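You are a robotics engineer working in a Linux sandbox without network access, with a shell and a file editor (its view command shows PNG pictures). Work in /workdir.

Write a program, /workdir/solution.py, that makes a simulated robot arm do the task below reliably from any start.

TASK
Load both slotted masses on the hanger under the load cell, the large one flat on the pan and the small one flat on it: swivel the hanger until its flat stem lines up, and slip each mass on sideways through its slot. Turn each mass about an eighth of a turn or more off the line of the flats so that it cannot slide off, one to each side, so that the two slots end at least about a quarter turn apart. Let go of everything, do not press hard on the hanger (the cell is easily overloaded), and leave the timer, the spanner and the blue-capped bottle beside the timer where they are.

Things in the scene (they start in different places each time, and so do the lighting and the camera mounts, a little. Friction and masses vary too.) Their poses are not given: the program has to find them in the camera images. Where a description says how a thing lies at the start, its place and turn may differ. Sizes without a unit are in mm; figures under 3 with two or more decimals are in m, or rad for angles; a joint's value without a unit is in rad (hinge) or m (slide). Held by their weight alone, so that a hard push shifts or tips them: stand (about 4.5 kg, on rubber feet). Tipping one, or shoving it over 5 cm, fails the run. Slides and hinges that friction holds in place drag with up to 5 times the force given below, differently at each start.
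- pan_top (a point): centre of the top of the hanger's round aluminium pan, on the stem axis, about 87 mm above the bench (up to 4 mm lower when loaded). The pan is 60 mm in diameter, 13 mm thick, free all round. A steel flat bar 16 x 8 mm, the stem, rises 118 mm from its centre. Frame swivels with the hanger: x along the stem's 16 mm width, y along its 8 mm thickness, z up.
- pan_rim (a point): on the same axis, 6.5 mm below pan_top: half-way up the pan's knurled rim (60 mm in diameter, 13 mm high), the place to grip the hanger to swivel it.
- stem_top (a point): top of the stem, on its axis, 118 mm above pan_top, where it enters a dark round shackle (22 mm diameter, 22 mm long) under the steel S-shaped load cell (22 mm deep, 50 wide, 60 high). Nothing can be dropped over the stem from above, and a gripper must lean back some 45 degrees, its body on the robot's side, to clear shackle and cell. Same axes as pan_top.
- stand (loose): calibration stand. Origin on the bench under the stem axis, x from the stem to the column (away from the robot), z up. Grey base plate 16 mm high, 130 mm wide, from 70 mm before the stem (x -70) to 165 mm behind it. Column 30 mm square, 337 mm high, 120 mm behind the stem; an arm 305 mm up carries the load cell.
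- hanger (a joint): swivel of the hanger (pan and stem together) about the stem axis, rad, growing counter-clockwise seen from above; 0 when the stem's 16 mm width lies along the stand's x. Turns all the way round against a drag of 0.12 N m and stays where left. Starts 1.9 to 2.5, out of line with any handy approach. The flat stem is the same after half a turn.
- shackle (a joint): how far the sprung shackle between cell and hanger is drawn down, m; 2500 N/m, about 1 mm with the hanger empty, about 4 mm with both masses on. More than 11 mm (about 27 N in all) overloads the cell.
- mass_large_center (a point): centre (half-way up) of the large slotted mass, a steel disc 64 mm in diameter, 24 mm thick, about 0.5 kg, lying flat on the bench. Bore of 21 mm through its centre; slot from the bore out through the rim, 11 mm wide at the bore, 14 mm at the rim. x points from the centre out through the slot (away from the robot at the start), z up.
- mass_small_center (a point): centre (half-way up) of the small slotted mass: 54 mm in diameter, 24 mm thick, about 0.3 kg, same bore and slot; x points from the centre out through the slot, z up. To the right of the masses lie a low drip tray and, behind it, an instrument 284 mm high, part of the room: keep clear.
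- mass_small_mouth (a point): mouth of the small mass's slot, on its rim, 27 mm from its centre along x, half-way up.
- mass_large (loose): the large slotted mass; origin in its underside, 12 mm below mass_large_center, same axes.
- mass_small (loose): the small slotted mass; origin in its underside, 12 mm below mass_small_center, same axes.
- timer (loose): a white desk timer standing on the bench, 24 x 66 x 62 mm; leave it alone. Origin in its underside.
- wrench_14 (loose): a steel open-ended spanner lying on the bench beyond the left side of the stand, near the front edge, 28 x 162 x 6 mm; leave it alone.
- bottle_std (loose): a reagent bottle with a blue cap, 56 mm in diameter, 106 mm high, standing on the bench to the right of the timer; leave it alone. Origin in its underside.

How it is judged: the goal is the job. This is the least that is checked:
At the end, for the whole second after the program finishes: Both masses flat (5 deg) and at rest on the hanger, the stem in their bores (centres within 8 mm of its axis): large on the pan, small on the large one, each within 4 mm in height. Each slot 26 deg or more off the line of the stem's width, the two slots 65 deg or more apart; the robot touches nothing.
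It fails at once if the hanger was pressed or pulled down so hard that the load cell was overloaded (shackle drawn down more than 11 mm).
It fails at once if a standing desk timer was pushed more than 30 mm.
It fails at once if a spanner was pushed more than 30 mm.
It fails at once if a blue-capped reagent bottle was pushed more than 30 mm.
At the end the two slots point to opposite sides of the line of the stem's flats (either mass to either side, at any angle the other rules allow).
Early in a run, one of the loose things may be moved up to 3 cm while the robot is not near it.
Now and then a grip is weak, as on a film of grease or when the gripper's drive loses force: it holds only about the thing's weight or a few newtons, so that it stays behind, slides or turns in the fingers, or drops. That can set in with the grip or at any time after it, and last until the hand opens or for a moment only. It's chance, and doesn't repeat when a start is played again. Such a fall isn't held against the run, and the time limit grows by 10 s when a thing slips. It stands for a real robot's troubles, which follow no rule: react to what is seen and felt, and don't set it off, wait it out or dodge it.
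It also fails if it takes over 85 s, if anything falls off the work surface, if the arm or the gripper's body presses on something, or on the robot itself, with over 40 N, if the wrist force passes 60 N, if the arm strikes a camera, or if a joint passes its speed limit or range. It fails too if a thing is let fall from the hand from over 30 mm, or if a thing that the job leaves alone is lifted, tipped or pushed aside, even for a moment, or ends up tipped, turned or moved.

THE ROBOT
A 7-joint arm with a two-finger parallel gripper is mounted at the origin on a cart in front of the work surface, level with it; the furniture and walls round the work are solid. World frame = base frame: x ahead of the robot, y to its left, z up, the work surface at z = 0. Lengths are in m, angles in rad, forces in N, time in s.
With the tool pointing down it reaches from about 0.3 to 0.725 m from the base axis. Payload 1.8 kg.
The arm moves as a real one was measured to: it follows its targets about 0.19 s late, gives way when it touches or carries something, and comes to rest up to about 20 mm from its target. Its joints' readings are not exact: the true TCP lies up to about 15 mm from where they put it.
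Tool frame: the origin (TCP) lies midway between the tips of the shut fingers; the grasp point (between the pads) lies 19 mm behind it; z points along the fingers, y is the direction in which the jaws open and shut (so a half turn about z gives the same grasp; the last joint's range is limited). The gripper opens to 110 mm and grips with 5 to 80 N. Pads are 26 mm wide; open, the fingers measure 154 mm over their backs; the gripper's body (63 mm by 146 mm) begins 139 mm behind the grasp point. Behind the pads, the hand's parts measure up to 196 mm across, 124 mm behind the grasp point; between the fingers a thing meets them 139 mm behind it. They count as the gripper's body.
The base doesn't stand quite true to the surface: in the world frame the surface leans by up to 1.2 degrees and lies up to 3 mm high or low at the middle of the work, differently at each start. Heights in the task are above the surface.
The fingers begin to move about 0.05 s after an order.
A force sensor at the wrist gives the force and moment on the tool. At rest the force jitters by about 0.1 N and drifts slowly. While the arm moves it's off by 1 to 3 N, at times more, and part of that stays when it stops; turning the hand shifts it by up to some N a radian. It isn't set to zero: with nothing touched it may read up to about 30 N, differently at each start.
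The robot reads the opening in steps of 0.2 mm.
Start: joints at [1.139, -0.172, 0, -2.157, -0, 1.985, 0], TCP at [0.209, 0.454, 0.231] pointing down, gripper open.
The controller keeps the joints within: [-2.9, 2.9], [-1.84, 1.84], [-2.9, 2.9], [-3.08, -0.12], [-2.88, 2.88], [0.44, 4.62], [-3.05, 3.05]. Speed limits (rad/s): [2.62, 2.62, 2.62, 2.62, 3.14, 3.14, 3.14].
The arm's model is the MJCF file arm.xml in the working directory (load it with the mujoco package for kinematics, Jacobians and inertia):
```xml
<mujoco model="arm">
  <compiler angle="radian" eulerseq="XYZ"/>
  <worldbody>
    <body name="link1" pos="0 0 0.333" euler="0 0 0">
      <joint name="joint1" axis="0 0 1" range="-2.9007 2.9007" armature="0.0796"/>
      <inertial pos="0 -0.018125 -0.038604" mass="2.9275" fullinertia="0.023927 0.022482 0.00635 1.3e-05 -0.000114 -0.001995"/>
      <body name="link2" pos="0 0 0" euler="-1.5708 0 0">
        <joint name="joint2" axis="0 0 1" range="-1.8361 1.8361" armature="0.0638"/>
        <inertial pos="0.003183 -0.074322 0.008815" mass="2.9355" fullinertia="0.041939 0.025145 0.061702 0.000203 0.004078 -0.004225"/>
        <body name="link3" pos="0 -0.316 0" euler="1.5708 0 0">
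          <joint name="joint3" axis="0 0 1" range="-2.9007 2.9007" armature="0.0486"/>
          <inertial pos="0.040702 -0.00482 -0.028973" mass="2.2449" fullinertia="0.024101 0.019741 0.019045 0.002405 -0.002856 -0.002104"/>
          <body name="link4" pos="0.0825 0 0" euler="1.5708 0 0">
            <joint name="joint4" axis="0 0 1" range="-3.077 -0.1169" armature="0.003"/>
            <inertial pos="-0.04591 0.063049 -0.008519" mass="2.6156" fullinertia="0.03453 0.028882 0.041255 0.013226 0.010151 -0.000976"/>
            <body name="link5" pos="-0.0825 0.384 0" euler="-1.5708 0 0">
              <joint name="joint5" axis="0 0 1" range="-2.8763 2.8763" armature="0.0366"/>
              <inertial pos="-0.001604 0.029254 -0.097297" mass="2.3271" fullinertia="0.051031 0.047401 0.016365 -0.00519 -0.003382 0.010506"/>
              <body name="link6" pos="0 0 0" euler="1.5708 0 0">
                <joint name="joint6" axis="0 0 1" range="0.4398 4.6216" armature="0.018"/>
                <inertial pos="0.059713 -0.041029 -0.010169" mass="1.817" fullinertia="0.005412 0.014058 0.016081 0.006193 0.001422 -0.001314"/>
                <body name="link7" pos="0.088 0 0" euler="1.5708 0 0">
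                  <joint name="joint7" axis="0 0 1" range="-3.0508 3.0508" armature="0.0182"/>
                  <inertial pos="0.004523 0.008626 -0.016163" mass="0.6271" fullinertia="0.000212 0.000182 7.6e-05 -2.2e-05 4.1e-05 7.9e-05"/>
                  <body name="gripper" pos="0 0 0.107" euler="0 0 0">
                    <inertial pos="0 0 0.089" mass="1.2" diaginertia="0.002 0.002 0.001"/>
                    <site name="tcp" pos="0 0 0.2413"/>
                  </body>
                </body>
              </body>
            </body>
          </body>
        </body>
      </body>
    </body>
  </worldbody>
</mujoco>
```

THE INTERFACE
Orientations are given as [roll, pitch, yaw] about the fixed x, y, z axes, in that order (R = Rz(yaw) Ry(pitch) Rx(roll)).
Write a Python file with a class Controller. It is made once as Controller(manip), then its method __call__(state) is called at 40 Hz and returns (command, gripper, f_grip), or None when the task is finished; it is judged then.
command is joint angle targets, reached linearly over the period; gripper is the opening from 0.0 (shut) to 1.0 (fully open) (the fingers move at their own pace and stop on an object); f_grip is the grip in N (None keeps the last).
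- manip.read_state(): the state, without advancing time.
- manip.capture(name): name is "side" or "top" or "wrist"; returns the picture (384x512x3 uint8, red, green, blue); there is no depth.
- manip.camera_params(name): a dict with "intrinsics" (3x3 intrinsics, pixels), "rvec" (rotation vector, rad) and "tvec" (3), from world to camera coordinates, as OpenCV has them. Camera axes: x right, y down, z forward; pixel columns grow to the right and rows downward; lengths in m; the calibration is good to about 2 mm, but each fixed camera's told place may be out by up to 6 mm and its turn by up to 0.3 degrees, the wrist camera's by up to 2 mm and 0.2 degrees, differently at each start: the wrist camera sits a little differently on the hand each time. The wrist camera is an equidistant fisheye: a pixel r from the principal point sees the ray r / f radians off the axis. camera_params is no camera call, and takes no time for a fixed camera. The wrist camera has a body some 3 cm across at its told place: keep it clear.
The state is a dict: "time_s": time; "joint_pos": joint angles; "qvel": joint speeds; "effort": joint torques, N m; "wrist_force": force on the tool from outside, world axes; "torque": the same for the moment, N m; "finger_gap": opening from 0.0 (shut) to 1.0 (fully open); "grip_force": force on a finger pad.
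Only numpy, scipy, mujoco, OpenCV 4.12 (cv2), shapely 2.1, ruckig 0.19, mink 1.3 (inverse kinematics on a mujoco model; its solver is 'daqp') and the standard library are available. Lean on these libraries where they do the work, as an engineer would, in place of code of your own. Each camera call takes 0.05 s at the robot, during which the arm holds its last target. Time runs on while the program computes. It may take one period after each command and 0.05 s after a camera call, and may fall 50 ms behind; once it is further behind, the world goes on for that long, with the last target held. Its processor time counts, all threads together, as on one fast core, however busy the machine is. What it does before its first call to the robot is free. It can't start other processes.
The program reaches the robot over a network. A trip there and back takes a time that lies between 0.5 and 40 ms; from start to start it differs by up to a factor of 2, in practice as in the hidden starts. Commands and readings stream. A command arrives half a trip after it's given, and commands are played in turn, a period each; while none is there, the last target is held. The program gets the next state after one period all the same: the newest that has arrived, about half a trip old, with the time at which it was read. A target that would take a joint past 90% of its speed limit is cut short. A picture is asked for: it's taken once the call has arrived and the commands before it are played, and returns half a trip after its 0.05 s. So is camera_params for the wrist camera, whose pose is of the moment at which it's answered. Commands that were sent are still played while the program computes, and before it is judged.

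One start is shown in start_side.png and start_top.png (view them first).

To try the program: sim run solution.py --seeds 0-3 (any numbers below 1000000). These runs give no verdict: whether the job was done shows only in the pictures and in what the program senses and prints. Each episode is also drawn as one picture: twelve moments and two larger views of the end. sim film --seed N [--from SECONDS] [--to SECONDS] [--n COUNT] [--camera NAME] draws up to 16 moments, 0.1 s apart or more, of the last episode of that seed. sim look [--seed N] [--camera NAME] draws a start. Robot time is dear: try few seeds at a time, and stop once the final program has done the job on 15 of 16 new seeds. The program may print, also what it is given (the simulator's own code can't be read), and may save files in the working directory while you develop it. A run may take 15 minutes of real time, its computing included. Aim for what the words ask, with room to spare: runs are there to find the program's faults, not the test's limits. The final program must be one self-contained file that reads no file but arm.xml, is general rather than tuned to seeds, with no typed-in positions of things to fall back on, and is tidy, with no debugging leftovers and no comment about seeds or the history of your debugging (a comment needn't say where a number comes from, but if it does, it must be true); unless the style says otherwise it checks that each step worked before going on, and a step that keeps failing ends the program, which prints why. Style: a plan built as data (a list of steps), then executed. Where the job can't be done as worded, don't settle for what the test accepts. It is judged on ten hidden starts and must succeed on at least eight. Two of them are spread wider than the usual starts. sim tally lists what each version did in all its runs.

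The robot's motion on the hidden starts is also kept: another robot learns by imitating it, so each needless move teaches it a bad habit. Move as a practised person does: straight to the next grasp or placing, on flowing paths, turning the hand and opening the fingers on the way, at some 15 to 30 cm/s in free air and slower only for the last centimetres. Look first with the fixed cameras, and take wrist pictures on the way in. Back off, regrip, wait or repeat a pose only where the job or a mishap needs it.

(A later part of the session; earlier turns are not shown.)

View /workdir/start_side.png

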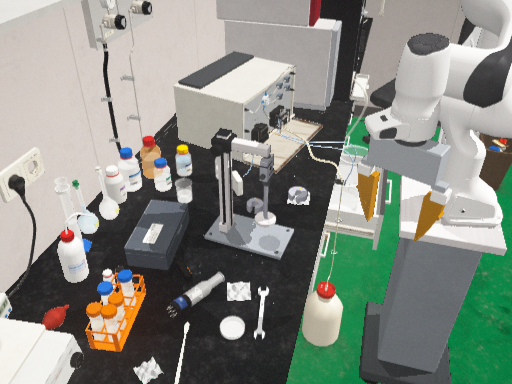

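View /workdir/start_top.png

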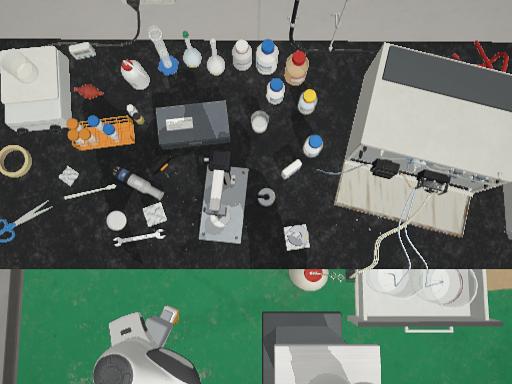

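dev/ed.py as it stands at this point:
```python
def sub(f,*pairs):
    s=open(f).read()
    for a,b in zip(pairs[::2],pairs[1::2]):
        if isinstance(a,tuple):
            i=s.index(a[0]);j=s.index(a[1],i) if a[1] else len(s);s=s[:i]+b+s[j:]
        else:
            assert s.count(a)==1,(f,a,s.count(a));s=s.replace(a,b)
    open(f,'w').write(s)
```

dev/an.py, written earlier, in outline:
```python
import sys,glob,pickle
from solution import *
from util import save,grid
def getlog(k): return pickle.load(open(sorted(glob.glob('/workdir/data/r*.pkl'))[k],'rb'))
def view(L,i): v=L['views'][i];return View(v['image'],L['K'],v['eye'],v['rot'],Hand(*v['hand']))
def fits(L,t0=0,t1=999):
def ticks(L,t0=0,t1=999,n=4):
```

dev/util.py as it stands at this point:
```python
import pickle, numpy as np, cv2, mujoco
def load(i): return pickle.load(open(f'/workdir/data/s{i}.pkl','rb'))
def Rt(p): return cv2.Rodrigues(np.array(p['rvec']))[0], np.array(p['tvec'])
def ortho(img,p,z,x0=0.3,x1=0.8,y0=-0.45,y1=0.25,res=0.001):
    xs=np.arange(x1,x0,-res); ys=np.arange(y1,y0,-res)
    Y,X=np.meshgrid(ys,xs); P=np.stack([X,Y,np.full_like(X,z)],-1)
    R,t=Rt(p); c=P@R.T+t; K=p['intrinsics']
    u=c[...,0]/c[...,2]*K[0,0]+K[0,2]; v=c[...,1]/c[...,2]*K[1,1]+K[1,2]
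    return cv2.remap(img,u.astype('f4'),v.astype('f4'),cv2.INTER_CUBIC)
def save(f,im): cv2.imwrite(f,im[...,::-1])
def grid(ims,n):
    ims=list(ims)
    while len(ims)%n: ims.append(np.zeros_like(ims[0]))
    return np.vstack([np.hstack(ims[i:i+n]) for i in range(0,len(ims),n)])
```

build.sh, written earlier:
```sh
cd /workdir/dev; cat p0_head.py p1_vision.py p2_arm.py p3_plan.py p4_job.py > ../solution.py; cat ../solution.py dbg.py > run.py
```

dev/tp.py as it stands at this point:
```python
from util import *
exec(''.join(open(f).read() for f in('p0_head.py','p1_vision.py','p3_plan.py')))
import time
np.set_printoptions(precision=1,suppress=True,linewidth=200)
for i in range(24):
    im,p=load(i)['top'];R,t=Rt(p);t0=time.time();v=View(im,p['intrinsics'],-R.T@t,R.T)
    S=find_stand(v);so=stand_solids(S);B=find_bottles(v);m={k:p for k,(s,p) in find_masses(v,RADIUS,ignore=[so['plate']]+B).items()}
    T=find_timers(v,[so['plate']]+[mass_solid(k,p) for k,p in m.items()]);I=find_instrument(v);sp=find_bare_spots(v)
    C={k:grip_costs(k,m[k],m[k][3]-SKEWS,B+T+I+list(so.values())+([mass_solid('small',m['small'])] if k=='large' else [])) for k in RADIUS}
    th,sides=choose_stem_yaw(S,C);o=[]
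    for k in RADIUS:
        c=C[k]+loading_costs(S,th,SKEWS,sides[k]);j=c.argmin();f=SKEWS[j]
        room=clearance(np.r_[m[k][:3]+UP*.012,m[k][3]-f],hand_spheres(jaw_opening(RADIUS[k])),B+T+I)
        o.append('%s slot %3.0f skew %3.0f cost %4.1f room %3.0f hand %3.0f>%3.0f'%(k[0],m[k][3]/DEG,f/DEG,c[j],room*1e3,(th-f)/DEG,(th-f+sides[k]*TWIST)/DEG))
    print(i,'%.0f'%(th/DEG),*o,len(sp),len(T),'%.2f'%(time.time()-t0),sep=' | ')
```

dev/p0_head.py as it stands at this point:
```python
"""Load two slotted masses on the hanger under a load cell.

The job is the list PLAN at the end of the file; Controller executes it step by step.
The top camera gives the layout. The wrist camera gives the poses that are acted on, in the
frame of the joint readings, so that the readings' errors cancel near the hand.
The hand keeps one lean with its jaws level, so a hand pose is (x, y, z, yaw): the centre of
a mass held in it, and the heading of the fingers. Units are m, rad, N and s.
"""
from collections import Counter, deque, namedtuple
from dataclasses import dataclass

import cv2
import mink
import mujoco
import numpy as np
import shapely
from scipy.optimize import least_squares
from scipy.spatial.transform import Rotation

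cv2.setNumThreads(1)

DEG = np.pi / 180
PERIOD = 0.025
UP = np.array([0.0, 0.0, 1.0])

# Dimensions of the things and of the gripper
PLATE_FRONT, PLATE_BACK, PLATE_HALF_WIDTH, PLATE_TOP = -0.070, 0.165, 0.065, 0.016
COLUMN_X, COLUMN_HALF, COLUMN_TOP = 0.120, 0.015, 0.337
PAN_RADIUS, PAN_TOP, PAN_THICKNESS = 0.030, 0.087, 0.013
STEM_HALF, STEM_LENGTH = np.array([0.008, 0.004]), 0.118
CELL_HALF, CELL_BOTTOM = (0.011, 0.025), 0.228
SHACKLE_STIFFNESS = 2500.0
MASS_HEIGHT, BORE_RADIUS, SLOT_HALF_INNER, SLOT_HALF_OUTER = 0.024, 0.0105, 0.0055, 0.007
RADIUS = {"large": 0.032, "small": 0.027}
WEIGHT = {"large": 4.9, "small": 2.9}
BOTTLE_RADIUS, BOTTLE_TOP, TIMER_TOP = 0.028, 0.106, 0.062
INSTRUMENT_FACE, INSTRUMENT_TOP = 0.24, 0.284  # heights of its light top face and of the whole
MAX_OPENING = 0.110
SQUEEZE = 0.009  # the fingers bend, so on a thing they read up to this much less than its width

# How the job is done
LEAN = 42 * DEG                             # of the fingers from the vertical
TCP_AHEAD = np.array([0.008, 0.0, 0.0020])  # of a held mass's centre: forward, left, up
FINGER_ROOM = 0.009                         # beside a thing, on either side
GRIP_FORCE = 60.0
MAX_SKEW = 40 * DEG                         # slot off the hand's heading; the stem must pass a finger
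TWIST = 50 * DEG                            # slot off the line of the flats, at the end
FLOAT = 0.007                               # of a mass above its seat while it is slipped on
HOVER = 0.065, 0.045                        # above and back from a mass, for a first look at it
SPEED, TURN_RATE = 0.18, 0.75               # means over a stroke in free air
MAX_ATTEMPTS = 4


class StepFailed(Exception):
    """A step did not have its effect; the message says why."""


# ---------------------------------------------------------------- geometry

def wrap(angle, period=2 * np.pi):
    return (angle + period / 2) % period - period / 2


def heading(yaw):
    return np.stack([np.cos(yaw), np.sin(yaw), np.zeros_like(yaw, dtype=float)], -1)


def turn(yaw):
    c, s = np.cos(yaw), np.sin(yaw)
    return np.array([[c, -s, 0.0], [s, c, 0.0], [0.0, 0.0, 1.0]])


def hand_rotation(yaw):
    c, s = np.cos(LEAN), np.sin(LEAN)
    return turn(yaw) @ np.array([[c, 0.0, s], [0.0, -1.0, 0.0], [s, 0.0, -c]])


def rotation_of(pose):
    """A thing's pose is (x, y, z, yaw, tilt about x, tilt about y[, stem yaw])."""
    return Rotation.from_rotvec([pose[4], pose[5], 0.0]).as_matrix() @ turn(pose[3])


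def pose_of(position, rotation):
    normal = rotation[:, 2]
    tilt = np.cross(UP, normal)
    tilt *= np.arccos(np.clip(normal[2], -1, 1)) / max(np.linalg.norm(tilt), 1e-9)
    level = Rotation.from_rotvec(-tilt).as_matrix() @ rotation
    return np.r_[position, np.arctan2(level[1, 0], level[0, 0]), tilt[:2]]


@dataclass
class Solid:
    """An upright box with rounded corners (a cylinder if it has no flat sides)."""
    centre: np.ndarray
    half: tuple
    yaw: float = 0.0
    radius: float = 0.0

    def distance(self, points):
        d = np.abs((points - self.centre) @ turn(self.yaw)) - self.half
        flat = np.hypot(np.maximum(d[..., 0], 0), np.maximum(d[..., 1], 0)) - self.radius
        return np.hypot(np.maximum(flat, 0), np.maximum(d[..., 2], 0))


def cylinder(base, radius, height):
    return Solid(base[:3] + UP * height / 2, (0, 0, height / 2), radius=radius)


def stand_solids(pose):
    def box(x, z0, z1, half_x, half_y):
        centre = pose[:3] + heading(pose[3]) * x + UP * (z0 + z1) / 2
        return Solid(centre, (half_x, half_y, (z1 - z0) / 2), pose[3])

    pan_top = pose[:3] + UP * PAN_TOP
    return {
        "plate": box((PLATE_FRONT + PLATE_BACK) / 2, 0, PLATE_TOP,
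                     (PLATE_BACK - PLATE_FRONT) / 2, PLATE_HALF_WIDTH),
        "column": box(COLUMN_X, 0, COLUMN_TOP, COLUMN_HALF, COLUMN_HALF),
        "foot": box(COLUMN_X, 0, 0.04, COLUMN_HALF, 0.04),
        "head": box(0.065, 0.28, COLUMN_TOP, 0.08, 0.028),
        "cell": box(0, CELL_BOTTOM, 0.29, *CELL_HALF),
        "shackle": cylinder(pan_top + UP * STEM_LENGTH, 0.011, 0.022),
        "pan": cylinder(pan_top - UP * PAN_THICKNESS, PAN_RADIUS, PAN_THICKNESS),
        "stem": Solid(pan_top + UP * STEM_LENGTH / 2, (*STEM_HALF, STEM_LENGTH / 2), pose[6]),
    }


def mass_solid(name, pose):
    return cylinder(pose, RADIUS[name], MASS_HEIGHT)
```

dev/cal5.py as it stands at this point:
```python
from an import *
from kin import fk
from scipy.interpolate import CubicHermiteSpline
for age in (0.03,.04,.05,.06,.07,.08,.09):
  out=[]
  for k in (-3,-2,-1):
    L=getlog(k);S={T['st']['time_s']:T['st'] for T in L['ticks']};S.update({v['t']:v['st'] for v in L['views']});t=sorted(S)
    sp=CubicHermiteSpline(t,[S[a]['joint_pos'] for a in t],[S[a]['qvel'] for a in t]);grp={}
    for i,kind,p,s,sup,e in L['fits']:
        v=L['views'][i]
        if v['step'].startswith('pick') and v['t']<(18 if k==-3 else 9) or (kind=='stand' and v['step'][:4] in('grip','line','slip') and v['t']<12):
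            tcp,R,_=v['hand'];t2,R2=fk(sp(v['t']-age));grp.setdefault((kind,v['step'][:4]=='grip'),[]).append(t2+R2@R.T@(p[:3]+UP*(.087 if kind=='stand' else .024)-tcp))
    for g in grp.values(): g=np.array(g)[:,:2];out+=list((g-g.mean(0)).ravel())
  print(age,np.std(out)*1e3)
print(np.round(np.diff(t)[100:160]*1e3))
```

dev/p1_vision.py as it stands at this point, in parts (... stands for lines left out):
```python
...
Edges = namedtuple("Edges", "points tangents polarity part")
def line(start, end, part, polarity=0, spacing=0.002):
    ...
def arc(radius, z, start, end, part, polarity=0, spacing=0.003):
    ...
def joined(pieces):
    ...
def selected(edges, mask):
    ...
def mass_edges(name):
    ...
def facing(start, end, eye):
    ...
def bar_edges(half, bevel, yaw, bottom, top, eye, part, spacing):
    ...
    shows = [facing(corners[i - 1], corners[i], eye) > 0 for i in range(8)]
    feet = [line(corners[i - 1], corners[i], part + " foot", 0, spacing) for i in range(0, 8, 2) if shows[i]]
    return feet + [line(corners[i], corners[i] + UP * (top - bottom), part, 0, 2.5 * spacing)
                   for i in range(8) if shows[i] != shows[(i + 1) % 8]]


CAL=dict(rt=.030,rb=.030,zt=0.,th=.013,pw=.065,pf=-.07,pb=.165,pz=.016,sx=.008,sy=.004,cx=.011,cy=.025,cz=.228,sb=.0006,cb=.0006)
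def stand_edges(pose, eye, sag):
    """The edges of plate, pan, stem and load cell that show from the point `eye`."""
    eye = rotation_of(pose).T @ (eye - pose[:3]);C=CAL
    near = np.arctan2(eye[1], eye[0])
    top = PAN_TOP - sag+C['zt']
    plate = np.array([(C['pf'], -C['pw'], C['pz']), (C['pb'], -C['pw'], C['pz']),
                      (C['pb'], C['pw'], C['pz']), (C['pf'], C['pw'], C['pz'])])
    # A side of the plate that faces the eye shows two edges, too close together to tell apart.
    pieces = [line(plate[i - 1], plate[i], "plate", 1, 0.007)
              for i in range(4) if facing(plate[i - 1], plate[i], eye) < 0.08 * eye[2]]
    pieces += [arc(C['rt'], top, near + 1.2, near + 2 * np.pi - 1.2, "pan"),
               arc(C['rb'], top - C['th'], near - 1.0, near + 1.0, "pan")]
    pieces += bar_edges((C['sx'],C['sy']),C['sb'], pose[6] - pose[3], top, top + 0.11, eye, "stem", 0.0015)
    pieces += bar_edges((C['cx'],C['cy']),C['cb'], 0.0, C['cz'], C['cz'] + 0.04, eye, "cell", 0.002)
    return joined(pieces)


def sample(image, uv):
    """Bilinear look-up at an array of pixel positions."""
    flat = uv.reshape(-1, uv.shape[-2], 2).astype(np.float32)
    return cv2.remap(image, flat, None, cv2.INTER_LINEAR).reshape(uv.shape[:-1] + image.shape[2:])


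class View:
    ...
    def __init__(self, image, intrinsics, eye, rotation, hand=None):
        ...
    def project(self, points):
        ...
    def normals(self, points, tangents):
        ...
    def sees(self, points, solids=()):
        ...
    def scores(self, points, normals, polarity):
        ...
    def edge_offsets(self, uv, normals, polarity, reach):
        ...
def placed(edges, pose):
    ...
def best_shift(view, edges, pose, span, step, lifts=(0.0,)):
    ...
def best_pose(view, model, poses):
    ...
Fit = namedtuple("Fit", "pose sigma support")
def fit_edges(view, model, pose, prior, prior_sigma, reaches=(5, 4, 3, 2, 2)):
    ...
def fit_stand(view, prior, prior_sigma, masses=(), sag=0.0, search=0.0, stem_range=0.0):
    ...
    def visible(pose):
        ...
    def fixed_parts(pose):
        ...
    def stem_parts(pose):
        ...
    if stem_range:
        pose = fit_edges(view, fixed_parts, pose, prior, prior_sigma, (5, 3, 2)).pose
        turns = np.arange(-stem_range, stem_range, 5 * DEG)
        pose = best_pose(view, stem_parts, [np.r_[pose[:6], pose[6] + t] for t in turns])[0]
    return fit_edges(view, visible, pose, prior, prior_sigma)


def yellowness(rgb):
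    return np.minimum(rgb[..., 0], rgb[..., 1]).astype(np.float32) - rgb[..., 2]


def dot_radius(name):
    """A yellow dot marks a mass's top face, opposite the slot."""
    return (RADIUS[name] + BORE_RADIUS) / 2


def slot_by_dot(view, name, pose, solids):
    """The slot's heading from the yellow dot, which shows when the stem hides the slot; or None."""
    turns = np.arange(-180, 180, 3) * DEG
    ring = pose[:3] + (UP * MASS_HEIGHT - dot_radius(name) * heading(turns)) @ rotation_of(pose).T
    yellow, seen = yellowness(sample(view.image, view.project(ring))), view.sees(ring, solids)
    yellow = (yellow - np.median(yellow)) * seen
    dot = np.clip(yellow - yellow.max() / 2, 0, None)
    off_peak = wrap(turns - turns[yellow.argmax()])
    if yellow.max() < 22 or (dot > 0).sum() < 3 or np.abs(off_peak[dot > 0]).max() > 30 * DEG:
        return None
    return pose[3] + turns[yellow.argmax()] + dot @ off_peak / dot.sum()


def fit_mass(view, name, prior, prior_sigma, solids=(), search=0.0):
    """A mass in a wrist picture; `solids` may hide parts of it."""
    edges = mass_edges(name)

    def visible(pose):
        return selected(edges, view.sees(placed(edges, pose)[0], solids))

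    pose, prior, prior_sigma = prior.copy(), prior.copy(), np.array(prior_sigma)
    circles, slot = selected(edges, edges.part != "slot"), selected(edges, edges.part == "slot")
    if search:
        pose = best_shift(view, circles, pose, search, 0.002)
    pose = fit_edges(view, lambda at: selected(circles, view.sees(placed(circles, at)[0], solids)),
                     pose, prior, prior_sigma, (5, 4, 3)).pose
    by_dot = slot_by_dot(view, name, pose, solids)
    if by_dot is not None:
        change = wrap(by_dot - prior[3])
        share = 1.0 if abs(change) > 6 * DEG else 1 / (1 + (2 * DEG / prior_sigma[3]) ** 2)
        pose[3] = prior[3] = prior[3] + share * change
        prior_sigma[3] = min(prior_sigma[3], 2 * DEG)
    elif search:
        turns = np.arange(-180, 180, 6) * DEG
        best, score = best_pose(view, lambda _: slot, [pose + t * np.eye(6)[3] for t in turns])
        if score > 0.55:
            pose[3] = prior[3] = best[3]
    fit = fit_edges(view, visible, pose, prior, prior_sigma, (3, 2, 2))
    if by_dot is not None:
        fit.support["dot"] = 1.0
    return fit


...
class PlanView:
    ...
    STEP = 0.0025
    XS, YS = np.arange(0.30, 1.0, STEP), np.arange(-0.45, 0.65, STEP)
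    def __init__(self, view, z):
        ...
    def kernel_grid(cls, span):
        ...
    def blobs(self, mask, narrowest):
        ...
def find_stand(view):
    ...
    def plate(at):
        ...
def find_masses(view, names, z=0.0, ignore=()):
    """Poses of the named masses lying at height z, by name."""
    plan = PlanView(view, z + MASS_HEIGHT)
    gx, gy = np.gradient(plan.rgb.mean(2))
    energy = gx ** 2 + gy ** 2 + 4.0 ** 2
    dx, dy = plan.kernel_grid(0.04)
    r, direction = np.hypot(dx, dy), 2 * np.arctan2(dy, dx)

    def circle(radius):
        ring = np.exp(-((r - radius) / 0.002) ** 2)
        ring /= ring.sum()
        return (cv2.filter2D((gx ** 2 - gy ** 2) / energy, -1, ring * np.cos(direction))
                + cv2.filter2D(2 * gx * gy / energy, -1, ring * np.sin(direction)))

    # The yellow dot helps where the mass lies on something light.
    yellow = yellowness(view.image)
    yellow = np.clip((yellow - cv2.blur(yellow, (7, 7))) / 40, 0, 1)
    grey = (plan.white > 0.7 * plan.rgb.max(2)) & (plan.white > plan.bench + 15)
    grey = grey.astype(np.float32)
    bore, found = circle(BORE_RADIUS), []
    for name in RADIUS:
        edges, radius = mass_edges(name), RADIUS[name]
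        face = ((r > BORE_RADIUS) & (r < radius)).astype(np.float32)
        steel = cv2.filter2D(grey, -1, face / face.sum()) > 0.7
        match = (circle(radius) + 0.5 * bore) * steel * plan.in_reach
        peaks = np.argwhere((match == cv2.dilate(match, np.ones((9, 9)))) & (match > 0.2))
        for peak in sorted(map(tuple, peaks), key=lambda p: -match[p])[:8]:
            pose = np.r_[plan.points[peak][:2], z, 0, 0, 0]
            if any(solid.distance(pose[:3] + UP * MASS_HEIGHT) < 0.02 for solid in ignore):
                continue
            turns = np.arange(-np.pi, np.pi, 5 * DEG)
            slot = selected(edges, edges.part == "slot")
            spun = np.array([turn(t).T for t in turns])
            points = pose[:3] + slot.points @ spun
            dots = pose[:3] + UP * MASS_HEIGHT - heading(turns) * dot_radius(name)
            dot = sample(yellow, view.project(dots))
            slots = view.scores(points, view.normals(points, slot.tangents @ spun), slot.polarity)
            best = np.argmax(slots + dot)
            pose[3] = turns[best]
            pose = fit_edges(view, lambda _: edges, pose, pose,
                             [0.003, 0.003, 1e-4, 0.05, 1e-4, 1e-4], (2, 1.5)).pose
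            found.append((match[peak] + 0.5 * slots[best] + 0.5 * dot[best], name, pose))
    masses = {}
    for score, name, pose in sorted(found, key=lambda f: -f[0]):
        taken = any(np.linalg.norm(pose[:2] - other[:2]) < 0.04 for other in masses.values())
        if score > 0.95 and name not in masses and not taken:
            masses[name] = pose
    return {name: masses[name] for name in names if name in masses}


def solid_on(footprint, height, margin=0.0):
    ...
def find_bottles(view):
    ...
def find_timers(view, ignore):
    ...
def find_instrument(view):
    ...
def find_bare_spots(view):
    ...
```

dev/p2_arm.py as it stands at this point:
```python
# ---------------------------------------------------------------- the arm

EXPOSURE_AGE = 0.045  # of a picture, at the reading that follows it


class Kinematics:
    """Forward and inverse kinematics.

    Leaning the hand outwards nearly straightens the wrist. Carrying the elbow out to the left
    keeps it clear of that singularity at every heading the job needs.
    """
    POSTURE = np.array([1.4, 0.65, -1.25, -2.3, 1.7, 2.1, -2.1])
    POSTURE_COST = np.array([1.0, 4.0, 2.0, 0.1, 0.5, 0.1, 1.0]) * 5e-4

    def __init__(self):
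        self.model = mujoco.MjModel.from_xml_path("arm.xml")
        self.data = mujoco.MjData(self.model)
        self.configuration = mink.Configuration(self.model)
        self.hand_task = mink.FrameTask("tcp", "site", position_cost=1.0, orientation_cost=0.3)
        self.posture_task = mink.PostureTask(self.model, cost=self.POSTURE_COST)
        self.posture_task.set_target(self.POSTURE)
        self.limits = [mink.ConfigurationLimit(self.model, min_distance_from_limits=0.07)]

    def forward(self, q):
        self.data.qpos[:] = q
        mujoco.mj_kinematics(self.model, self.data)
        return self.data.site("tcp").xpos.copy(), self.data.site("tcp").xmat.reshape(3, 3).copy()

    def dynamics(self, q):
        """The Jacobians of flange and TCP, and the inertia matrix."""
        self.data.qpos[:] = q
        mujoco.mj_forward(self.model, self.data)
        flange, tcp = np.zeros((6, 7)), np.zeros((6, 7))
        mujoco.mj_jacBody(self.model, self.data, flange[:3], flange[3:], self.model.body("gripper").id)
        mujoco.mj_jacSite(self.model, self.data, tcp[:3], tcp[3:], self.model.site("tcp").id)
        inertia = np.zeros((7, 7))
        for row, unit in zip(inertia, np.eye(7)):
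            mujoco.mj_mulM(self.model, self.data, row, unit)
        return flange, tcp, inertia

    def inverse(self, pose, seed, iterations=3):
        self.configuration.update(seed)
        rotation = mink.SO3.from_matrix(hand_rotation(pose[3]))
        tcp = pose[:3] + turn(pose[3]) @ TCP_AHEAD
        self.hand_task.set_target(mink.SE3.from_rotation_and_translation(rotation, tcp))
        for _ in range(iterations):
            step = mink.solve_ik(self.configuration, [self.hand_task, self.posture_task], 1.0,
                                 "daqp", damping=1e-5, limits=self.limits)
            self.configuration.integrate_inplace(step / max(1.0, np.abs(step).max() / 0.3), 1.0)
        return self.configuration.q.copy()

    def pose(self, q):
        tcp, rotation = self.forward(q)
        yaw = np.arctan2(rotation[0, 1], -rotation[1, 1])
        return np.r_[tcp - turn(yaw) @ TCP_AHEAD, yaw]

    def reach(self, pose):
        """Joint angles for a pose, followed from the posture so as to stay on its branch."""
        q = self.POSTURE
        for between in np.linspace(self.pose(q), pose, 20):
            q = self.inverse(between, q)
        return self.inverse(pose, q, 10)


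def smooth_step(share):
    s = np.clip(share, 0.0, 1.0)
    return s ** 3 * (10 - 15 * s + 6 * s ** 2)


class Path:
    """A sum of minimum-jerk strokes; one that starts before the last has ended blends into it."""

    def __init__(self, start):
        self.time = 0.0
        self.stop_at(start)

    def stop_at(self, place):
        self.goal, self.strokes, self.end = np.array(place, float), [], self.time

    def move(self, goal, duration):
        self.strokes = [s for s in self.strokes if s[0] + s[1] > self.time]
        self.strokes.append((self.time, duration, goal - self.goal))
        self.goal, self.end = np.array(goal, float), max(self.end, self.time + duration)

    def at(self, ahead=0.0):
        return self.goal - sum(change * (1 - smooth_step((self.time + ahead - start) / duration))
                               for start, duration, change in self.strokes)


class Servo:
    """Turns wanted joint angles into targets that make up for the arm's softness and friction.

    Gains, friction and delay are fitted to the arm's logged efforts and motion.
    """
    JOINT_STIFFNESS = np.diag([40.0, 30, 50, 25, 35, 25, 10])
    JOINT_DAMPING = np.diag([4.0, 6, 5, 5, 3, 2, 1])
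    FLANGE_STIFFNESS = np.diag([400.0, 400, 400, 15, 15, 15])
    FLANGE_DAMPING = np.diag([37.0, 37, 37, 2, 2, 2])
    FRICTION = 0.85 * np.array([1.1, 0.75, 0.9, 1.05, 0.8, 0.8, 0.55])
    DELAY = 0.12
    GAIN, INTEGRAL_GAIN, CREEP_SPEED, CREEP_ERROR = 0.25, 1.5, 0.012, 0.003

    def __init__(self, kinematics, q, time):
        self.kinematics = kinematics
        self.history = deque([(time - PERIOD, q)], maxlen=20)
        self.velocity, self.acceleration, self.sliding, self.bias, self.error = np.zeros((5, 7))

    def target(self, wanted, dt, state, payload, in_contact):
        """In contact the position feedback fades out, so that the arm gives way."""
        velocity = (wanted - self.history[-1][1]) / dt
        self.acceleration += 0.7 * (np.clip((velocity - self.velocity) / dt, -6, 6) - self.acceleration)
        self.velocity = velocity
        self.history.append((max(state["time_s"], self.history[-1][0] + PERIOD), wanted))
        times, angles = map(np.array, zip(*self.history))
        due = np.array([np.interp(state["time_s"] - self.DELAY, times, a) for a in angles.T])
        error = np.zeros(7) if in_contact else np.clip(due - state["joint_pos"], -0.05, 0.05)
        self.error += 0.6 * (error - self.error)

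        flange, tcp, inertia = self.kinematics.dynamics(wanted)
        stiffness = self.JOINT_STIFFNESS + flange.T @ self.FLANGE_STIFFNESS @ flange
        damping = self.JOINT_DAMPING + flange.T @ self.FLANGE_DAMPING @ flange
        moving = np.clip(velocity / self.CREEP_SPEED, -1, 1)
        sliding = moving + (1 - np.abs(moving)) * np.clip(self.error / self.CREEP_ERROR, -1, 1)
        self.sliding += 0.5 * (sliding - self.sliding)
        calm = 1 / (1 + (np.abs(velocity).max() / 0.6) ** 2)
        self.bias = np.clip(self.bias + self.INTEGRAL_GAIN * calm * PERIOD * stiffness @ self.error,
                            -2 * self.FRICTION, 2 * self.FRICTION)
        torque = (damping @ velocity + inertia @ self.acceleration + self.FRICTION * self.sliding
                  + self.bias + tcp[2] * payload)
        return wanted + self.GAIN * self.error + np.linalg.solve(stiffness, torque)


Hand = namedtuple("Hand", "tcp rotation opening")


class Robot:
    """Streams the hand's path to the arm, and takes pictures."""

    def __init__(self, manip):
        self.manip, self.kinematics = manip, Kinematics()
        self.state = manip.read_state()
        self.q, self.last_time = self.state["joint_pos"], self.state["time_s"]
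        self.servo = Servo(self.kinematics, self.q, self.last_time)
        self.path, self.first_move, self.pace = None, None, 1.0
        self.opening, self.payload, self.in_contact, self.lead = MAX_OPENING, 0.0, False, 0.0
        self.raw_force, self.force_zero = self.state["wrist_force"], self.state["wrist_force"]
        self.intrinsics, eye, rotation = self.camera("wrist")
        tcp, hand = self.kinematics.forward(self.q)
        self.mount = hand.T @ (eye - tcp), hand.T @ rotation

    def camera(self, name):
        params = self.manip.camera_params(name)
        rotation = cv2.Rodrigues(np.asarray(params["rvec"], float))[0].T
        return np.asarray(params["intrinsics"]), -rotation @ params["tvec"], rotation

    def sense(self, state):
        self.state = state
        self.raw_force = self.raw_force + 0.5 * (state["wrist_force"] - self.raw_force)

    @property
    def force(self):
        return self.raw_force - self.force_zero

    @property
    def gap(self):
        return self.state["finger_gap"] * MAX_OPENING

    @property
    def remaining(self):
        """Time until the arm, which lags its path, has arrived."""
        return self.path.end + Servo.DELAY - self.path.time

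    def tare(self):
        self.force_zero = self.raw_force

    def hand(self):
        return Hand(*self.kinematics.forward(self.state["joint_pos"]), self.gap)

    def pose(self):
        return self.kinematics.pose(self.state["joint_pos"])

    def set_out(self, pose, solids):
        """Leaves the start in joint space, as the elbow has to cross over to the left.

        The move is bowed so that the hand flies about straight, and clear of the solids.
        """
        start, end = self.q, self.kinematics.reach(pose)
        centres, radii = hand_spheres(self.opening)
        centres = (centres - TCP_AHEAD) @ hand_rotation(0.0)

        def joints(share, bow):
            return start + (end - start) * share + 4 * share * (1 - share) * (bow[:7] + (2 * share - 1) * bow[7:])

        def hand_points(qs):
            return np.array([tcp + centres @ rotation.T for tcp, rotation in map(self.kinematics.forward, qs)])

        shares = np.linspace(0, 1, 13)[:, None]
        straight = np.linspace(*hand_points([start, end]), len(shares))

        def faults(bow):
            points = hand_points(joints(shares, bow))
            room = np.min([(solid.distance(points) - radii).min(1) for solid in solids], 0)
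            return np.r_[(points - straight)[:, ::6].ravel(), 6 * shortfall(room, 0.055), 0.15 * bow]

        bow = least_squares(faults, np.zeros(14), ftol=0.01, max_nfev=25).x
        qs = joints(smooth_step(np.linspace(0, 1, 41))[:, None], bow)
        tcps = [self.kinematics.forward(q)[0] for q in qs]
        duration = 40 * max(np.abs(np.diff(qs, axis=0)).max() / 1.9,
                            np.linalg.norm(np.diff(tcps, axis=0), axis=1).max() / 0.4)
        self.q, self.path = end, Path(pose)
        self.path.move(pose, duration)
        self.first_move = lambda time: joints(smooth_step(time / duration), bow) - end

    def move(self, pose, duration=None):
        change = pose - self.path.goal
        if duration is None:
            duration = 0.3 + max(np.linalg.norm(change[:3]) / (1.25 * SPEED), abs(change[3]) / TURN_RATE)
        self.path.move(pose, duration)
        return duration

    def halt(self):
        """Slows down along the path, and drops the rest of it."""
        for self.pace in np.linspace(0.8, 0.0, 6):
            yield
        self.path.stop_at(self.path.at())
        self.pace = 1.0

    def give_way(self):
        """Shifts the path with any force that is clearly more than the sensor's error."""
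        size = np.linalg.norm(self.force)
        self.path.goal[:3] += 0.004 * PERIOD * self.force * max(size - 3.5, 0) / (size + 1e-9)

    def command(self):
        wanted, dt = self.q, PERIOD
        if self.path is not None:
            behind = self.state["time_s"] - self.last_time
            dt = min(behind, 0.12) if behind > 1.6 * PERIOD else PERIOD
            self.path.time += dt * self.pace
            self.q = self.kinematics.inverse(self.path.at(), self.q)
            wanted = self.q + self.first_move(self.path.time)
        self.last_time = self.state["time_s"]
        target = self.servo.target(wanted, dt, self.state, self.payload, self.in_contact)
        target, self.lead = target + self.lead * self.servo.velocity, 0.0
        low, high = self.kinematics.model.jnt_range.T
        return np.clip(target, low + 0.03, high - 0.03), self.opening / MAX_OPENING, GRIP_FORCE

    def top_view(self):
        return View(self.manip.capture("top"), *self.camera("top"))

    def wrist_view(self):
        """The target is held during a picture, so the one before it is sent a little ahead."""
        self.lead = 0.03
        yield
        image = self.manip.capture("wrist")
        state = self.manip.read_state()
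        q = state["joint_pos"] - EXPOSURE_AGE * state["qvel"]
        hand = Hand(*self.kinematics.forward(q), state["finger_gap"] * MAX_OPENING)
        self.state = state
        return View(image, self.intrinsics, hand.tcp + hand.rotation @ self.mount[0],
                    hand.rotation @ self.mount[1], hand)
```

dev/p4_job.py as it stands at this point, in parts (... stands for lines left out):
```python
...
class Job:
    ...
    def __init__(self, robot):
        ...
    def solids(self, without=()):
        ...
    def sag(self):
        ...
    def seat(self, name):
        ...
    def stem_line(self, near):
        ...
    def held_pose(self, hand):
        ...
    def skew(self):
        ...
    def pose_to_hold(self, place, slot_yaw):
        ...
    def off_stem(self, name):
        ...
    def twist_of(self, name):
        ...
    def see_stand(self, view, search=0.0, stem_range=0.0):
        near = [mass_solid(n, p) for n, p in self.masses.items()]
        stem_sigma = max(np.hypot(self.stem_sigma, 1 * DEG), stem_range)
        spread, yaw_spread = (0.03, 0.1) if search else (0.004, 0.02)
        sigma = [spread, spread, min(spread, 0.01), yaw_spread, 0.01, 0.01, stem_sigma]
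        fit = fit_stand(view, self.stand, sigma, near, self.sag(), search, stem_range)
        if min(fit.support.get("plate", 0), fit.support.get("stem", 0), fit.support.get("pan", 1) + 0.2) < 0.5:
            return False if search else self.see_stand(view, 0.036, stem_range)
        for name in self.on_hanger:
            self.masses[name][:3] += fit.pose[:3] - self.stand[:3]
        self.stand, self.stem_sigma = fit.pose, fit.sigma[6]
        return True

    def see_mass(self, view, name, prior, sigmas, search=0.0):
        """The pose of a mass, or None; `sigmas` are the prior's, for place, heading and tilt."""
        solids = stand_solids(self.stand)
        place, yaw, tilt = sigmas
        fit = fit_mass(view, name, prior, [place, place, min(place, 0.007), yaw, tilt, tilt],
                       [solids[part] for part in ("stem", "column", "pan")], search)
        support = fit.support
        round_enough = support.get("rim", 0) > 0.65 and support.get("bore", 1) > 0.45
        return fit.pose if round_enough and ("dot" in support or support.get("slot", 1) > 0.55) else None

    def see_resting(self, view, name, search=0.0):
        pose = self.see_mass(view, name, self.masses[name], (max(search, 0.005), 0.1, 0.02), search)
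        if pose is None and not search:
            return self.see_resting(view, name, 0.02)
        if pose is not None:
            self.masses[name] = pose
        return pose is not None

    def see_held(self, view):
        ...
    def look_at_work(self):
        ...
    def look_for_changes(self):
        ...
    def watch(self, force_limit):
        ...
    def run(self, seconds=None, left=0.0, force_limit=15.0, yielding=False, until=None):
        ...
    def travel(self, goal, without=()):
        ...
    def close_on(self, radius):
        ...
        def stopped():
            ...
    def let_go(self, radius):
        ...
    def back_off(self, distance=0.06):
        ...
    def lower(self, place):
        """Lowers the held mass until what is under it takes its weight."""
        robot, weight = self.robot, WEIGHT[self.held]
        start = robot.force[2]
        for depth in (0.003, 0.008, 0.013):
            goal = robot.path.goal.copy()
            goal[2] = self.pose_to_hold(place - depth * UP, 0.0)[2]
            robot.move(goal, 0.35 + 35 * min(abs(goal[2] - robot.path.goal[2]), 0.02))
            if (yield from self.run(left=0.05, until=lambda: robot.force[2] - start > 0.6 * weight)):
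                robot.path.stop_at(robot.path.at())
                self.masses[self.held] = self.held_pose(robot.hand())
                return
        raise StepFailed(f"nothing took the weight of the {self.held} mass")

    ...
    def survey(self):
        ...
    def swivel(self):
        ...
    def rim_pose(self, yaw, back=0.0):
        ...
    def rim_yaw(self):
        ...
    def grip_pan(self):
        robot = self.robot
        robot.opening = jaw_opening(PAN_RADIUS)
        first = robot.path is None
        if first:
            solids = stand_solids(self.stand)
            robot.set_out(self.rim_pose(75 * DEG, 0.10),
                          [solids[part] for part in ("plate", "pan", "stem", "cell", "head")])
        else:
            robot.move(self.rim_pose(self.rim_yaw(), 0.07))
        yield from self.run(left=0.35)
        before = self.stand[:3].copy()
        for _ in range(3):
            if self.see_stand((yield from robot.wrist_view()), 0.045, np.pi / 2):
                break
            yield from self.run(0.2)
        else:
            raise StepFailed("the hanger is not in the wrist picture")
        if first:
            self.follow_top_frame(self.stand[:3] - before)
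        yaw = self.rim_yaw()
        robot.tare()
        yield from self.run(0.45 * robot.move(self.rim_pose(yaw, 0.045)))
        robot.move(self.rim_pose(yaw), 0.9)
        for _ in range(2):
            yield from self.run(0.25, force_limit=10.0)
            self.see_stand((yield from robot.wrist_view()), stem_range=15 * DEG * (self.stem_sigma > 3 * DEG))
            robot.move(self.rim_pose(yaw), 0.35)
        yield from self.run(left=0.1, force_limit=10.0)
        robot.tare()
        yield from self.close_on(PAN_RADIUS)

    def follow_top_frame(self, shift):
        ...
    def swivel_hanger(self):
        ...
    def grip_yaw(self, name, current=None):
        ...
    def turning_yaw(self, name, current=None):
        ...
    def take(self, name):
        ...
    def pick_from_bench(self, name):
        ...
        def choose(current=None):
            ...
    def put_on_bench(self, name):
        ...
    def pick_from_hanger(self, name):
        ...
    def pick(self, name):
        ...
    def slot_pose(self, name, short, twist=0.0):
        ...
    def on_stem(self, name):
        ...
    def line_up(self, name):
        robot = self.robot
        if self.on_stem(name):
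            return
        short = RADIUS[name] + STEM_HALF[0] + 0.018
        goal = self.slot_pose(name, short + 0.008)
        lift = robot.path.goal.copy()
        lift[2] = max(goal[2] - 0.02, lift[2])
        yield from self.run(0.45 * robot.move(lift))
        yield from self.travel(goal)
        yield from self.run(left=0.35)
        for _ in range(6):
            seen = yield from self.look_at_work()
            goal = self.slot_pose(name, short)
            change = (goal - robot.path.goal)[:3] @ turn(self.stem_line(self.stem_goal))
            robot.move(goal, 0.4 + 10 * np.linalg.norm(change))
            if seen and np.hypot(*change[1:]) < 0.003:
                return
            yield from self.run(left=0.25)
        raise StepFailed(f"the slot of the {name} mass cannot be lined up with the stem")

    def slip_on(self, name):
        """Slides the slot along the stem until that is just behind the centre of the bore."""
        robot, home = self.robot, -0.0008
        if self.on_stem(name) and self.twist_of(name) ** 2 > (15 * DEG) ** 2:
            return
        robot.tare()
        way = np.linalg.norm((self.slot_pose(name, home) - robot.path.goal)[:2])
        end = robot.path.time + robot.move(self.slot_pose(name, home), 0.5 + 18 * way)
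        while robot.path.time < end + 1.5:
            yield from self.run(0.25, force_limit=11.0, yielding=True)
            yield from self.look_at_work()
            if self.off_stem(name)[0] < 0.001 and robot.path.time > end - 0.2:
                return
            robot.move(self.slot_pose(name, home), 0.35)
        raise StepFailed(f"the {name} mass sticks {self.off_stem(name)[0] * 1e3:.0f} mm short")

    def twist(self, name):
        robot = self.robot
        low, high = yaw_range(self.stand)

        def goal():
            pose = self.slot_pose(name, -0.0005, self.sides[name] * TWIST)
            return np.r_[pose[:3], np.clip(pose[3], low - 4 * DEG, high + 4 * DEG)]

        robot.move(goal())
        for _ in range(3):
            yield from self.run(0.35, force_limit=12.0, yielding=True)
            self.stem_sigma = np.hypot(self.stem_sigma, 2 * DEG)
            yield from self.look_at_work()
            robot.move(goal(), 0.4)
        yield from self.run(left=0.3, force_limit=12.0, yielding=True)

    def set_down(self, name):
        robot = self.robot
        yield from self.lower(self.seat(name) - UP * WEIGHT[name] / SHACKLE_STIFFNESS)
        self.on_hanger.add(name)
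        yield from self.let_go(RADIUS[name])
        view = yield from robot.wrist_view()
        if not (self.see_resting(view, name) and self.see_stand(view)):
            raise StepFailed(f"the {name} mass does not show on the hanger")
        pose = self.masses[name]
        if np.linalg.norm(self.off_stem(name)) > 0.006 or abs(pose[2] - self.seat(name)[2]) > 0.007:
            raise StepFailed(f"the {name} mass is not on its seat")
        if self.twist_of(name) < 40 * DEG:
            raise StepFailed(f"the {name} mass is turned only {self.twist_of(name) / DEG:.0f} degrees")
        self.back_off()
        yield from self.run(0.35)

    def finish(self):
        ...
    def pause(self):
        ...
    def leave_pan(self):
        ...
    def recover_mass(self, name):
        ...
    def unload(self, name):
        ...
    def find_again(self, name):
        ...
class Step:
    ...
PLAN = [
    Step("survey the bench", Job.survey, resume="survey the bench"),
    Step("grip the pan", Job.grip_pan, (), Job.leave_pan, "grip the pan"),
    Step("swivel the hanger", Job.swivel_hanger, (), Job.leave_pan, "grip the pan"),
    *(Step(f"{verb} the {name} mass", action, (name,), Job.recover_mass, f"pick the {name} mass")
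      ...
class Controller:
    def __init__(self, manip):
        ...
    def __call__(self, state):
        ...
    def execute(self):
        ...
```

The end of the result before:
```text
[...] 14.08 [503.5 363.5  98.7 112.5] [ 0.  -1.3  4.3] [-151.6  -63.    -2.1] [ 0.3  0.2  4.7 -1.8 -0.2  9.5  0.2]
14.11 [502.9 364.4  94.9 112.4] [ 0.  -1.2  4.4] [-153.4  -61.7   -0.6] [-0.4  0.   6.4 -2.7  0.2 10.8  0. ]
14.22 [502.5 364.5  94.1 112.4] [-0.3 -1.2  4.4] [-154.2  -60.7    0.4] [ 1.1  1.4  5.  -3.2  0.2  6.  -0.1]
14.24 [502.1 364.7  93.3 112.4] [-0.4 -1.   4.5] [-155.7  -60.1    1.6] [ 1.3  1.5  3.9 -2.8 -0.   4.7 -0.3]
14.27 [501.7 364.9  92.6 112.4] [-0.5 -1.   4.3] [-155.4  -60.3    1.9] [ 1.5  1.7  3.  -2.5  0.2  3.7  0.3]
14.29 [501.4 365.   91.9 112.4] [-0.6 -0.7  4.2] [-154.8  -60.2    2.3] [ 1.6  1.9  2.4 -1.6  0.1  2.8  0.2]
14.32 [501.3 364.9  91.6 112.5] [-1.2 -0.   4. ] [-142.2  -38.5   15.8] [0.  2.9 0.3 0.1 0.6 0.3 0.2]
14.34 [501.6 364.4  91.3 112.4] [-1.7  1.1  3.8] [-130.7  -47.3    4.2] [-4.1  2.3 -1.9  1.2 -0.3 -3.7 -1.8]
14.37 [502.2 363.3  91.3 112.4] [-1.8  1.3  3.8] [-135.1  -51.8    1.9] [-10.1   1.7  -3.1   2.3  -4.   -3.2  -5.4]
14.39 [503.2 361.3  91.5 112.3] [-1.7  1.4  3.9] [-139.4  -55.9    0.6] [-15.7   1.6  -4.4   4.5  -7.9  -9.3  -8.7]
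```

```bash
cd /workdir/dev; python - <<'E'
from ed import sub
sub('p0_head.py',"0.030, 0.087, 0.013","0.030, 0.088, 0.013","from scipy.optimize","from scipy.interpolate import CubicHermiteSpline\nfrom scipy.optimize",
"SHACKLE_STIFFNESS =","PAN_BEVEL, STEM_BEVEL, CELL_BEVEL = 0.0005, 0.0005, 0.0013  # as they show in the pictures\nSHACKLE_STIFFNESS =")
sub('p1_vision.py',("CAL=dict","def sample("),'''def stand_edges(pose, eye, sag):
    """The edges of plate, pan, stem and load cell that show from the point `eye`."""
    eye = rotation_of(pose).T @ (eye - pose[:3])
    near, top = np.arctan2(eye[1], eye[0]), PAN_TOP - sag
    plate = np.array([(x, side * PLATE_HALF_WIDTH, PLATE_TOP)
                      for x, side in ((PLATE_FRONT, -1), (PLATE_BACK, -1), (PLATE_BACK, 1), (PLATE_FRONT, 1))])
    # A side of the plate that faces the eye shows two edges, too close together to tell apart.
    pieces = [line(plate[i - 1], plate[i], "plate", 1, 0.007)
              for i in range(4) if facing(plate[i - 1], plate[i], eye) < 0.08 * eye[2]]
    pieces += [arc(PAN_RADIUS - PAN_BEVEL, top, near + 1.2, near + 2 * np.pi - 1.2, "pan"),
               arc(PAN_RADIUS, top - PAN_THICKNESS + 3 * PAN_BEVEL, near - 1.0, near + 1.0, "pan")]
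    pieces += bar_edges(STEM_HALF, STEM_BEVEL, pose[6] - pose[3], top, top + 0.11, eye, "stem", 0.0015)
    pieces += bar_edges(CELL_HALF, CELL_BEVEL, 0.0, CELL_BOTTOM, CELL_BOTTOM + 0.04, eye, "cell", 0.002)
    return joined(pieces)


''',("def yellowness(","def dot_radius"),'''def yellowness(rgb):
    """Much the same in light and shadow: about 0.45 for the dot on a mass, 0 for steel."""
    red, green, blue = np.moveaxis(rgb.astype(np.float32), -1, 0)
    return (np.minimum(red, green) - blue) / (red + 20)


''',"(7, 7))) / 40","(7, 7))) / 0.17",
"""    dot = np.clip(yellow - yellow.max() / 2, 0, None)
    off_peak = wrap(turns - turns[yellow.argmax()])
    if yellow.max() < 22 or""","""    dot = np.clip(yellow / max(yellow.max(), 0.1) - 0.35, 0, 0.3)
    off_peak = wrap(turns - turns[yellow.argmax()])
    if yellow.max() < 0.1 or""",
"def fit_mass(",'''def dot_in_place(view, name, pose):
    """Whether the dot is where the pose puts it."""
    grid = np.stack(np.meshgrid(*[np.linspace(-0.007, 0.007, 21)] * 2, [0.0]), -1).reshape(-1, 3)
    patch = pose[:3] + (grid + (-dot_radius(name), 0, MASS_HEIGHT)) @ rotation_of(pose).T
    yellow = yellowness(sample(view.image, view.project(patch)))
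    yellow -= np.percentile(yellow, 30)
    dot = grid[yellow > max(0.07, 0.45 * yellow.max())]
    return 0.12 < len(dot) / len(grid) < 0.4 and np.linalg.norm(dot.mean(0)) < 0.0018


def fit_mass(''',"""    if by_dot is not None:
        fit.support["dot"] = 1.0
""","""    if by_dot is not None:
        fit.support["dot"] = float(dot_in_place(view, name, fit.pose))
""")
sub('p2_arm.py',"EXPOSURE_AGE = 0.045","EXPOSURE_AGE = 0.054",
("""        image = self.manip.capture("wrist")""","        return View(image"),'''        before, image = self.state, self.manip.capture("wrist")
        self.state = self.manip.read_state()
        times, angles, speeds = ([before[key], self.state[key]] for key in ("time_s", "joint_pos", "qvel"))
        q = CubicHermiteSpline(times, angles, speeds)(times[1] - EXPOSURE_AGE)
        hand = Hand(*self.kinematics.forward(q), self.gap)
''')
sub('p4_job.py',("""        if min(fit.support.get("plate", 0)""","            return False if"),'''        parts = [fit.support[part] for part in ("plate", "pan", "stem", "cell") if part in fit.support]
        if len(parts) < 2 or np.mean(parts) < 0.6 or fit.support.get("stem", 1) < 0.35:
''',("        support = fit.support\n","    def see_resting"),'''        support = {"rim": 0.0, "bore": 1.0, "slot": 1.0, **fit.support}
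        if "dot" in support:
            return fit.pose if support["dot"] and support["rim"] > 0.45 else None
        return fit.pose if support["rim"] > 0.6 and support["bore"] + support["slot"] > 0.9 else None

''',"""(max(search, 0.005), 0.1, 0.02), search)""","""(max(search, 0.003), 0.1, 0.02), search)""",
("        start = robot.force[2]\n","        raise StepFailed(f\"nothing took"),'''        start, rest = robot.force[2], self.pose_to_hold(place, 0.0)[2]

        def borne():
            return robot.force[2] - start > (1.4 if robot.pose()[2] < rest + 0.003 else 0.7 * weight + 1)

        for depth in (0.004, 0.009, 0.014):
            goal = np.r_[robot.path.goal[:2], rest - depth, robot.path.goal[3]]
            robot.move(goal, 0.35 + 35 * min(abs(goal[2] - robot.path.goal[2]), 0.02))
            if (yield from self.run(left=0.05, until=borne)):
                robot.path.stop_at(np.r_[robot.path.at()[:2], robot.pose()[2], robot.path.at()[3]])
                robot.in_contact = True
                self.masses[self.held] = self.held_pose(robot.hand())
                return
''',"        yield from self.run(left=0.35)\n        for _ in range(6)","        yield from self.run(left=0.3)\n        for _ in range(6)",
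"robot, home = self.robot, -0.0008","robot, home = self.robot, -0.0015",
("        while robot.path.time < end + 1.5:","        raise StepFailed(f\"the {name} mass sticks"),'''        while robot.path.time < end + 1.5:
            yield from self.run(0.35, force_limit=11.0, yielding=True)
            yield from self.look_at_work()
            if self.off_stem(name)[0] < 0.0025 and robot.path.time > end - 0.3:
                return
            robot.move(self.slot_pose(name, home), 0.35)
''',("        robot.move(goal())\n","    def set_down"),'''        robot.move(self.slot_pose(name, -0.0015, self.sides[name] * self.twist_of(name)), 0.3)
        for _ in range(3):
            robot.move(goal())
            yield from self.run(left=0.25, force_limit=12.0, yielding=True)
            self.stem_sigma = np.hypot(self.stem_sigma, 4 * DEG)
            yield from self.look_at_work()
            if self.twist_of(name) > TWIST - 7 * DEG:
                robot.move(np.r_[goal()[:3], robot.path.goal[3]], 0.35)
                return
        raise StepFailed(f"the {name} mass turns only {self.twist_of(name) / DEG:.0f} degrees")

''',"self.slot_pose(name, -0.0005, self.sides[name] * TWIST)","self.slot_pose(name, -0.001, self.sides[name] * TWIST)")
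E
sh build.sh; python - <<'E'
from an import *
n=0
for k in (-3,-2,-1):
    L=getlog(k);o=''
    for i,kind,p,s,sup,e in L['fits']:
        if kind!='stand' and not e['search']:
            f=fit_mass(view(L,i),kind,e['prior'],e['sig'],[stand_solids(e['stand'])['stem']]);o+='%d:%s/%.1f '%(i,f.support.get('dot'),f.support.get('rim',0))
    print(o)
from util import load,Rt
for i in range(24):
    im,p=load(i)['top'];R,t=Rt(p);v=View(im,p['intrinsics'],-R.T@t,R.T);S=find_stand(v)
    print([np.r_[x[:2]*1e3,x[3]/DEG].round() for x in find_masses(v,RADIUS,ignore=[stand_solids(S)['plate']]+find_bottles(v)).values()],end=' ')
E
cd ..; sim run dev/run.py --seeds 1-3
```

```text
5:1.0/0.9 6:1.0/0.9 7:1.0/0.9 8:1.0/0.9 9:1.0/1.0 10:1.0/1.0 11:1.0/0.9 12:1.0/1.0 13:1.0/1.0 14:1.0/1.0 15:1.0/1.0 16:1.0/0.9 17:1.0/0.8 19:1.0/0.9 20:1.0/0.9 21:1.0/1.0 22:1.0/1.0 23:1.0/0.8 24:1.0/0.8 25:1.0/0.8 26:1.0/0.8 27:1.0/0.9 28:1.0/1.0 29:1.0/0.9 30:1.0/1.0 31:1.0/0.9 32:1.0/0.9 
5:1.0/0.9 6:1.0/0.9 7:1.0/0.9 8:1.0/0.8 11:1.0/0.9 12:1.0/0.8 13:1.0/0.7 14:1.0/0.8 15:1.0/0.6 16:1.0/0.8 17:1.0/0.8 18:1.0/0.7 19:1.0/0.8 20:1.0/0.8 21:1.0/0.7 
5:1.0/0.9 6:1.0/0.8 7:1.0/0.8 8:1.0/0.9 9:1.0/0.8 10:1.0/0.8 11:1.0/0.8 12:1.0/0.8 13:1.0/0.7 15:1.0/0.9 16:1.0/0.9 17:1.0/0.8 18:1.0/0.8 19:1.0/0.7 20:1.0/0.8 21:1.0/0.8 23:1.0/0.6 24:1.0/0.8 26:1.0/0.7 27:1.0/0.7 29:1.0/0.7 30:1.0/0.7 31:1.0/0.7 32:1.0/0.7 33:1.0/0.7 34:1.0/0.6 36:1.0/1.0 37:1.0/1.0 38:1.0/0.9 39:1.0/0.8 40:1.0/0.8 41:1.0/0.7 42:1.0/0.6 
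[array([495.,  79., 100.]), array([585., 110., 100.])] [array([475., 125.,  99.]), array([480.,  -7.,  60.])] [array([650., 166.,  84.]), array([470., -21.,  89.])] [array([428.,  35., 110.]), array([637., 158.,  75.])] [array([ 430., -102.,   59.]), array([606., 156.,  80.])] [array([488., -60., 105.]), array([589., 140.,  85.])] [array([588., 143., 105.]), array([523.,   8.,  55.])] [array([476., 148., 101.]), array([481., -96.,  65.])] [array([594., 150.,  69.]), array([531.,  66.,  55.])] [array([442., -31.,  70.]), array([646., 181.,  65.])] [array([548.,  59.,  91.]), array([635.,  65.,  95.])] [array([415., -68., 100.]), array([690., 119.,  89.])] [array([525.,  84., 105.]), array([427., -85.,  65.])] [array([ 485., -131.,   90.]), array([600., 181.,  60.])] [array([559., 156.,  86.]), array([593.,  46., 100.])] [array([682.,  85.,  95.]), array([506.,  -6.,  59.])] [array([663., 100.,  75.]), array([578.,  47.,  75.])] [array([428., -13.,  84.]), array([702.,  73., 100.])] [array([667.,  51.,  91.]), array([442.,  25., 120.])] [array([638., 126., 104.]), array([489., -93.,  60.])] [array([526.,  25.,  75.]), array([494., -95.,  55.])] [array([474., -87.,  90.]), array([629.,  46., 115.])] [array([503., 130.,  75.]), array([419.,   6.,  90.])] [array([700., 102., 105.]), array([491., -95.,  50.])] seed 1: ran (29.04 s, 0.3 s of it while the program computed)
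  peaks (forces smoothed over 0.04 s; joint_speed as a share of its limit): {'wrist_N': 7.8, 'joint_speed': 0.75}
  printed:
    12.6 s, twist the large mass: the large mass has left the fingers
    Both masses are loaded; slots off the flats, in degrees: large +45, small -53.
    data/r1799216218.44.pkl 0.0 0.2 4.3 6.5 9.5 10.9 12.4 12.6 13.2 15.0 15.0 15.5 16.8 18.0 21.1 23.1 24.6 26.0 27.0
seed 2: ran (29.32 s, 0.37 s of it while the program computed)
  peaks (forces smoothed over 0.04 s; joint_speed as a share of its limit): {'wrist_N': 8.05, 'joint_speed': 0.61}
  printed:
    8.7 s, line up the large mass: the large mass has left the fingers
    Both masses are loaded; slots off the flats, in degrees: large +52, small -46.
    data/r1799216242.69.pkl 0.0 0.3 4.1 5.8 8.4 8.7 9.8 11.3 12.8 14.4 16.1 17.2 20.6 22.7 24.3 25.7 27.3
seed 3: ran (32.66 s, 0.29 s of it while the program computed)
  peaks (forces smoothed over 0.04 s; joint_speed as a share of its limit): {'wrist_N': 7.89, 'joint_speed': 0.61}
  printed:
    21.8 s, set down the small mass: the small mass does not show on the hanger
    25.4 s, set down the small mass: the small mass does not show on the hanger
    28.3 s, set down the small mass: the small mass does not show on the hanger
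    31.1 s, set down the small mass: the small mass does not show on the hanger
    Giving up: 'set down the small mass' failed 4 times.
    data/r1799216217.58.pkl 0.0 0.3 4.2 5.4 8.5 10.3 11.8 13.2 14.3 16.8 18.1 19.6 21.0 21.8 22.3 24.4 24.4 24.4 24.7 25.4 25.9 27.3 27.3 27.3 27.6 28.3 28.8 30.2 30.2 30.2 30.5
seed 1 drawn, picture: /workdir/pics/film_32_1.png
seed 2 drawn, picture: /workdir/pics/film_32_2.png
seed 3 drawn, picture: /workdir/pics/film_32_3.png
3 run
```

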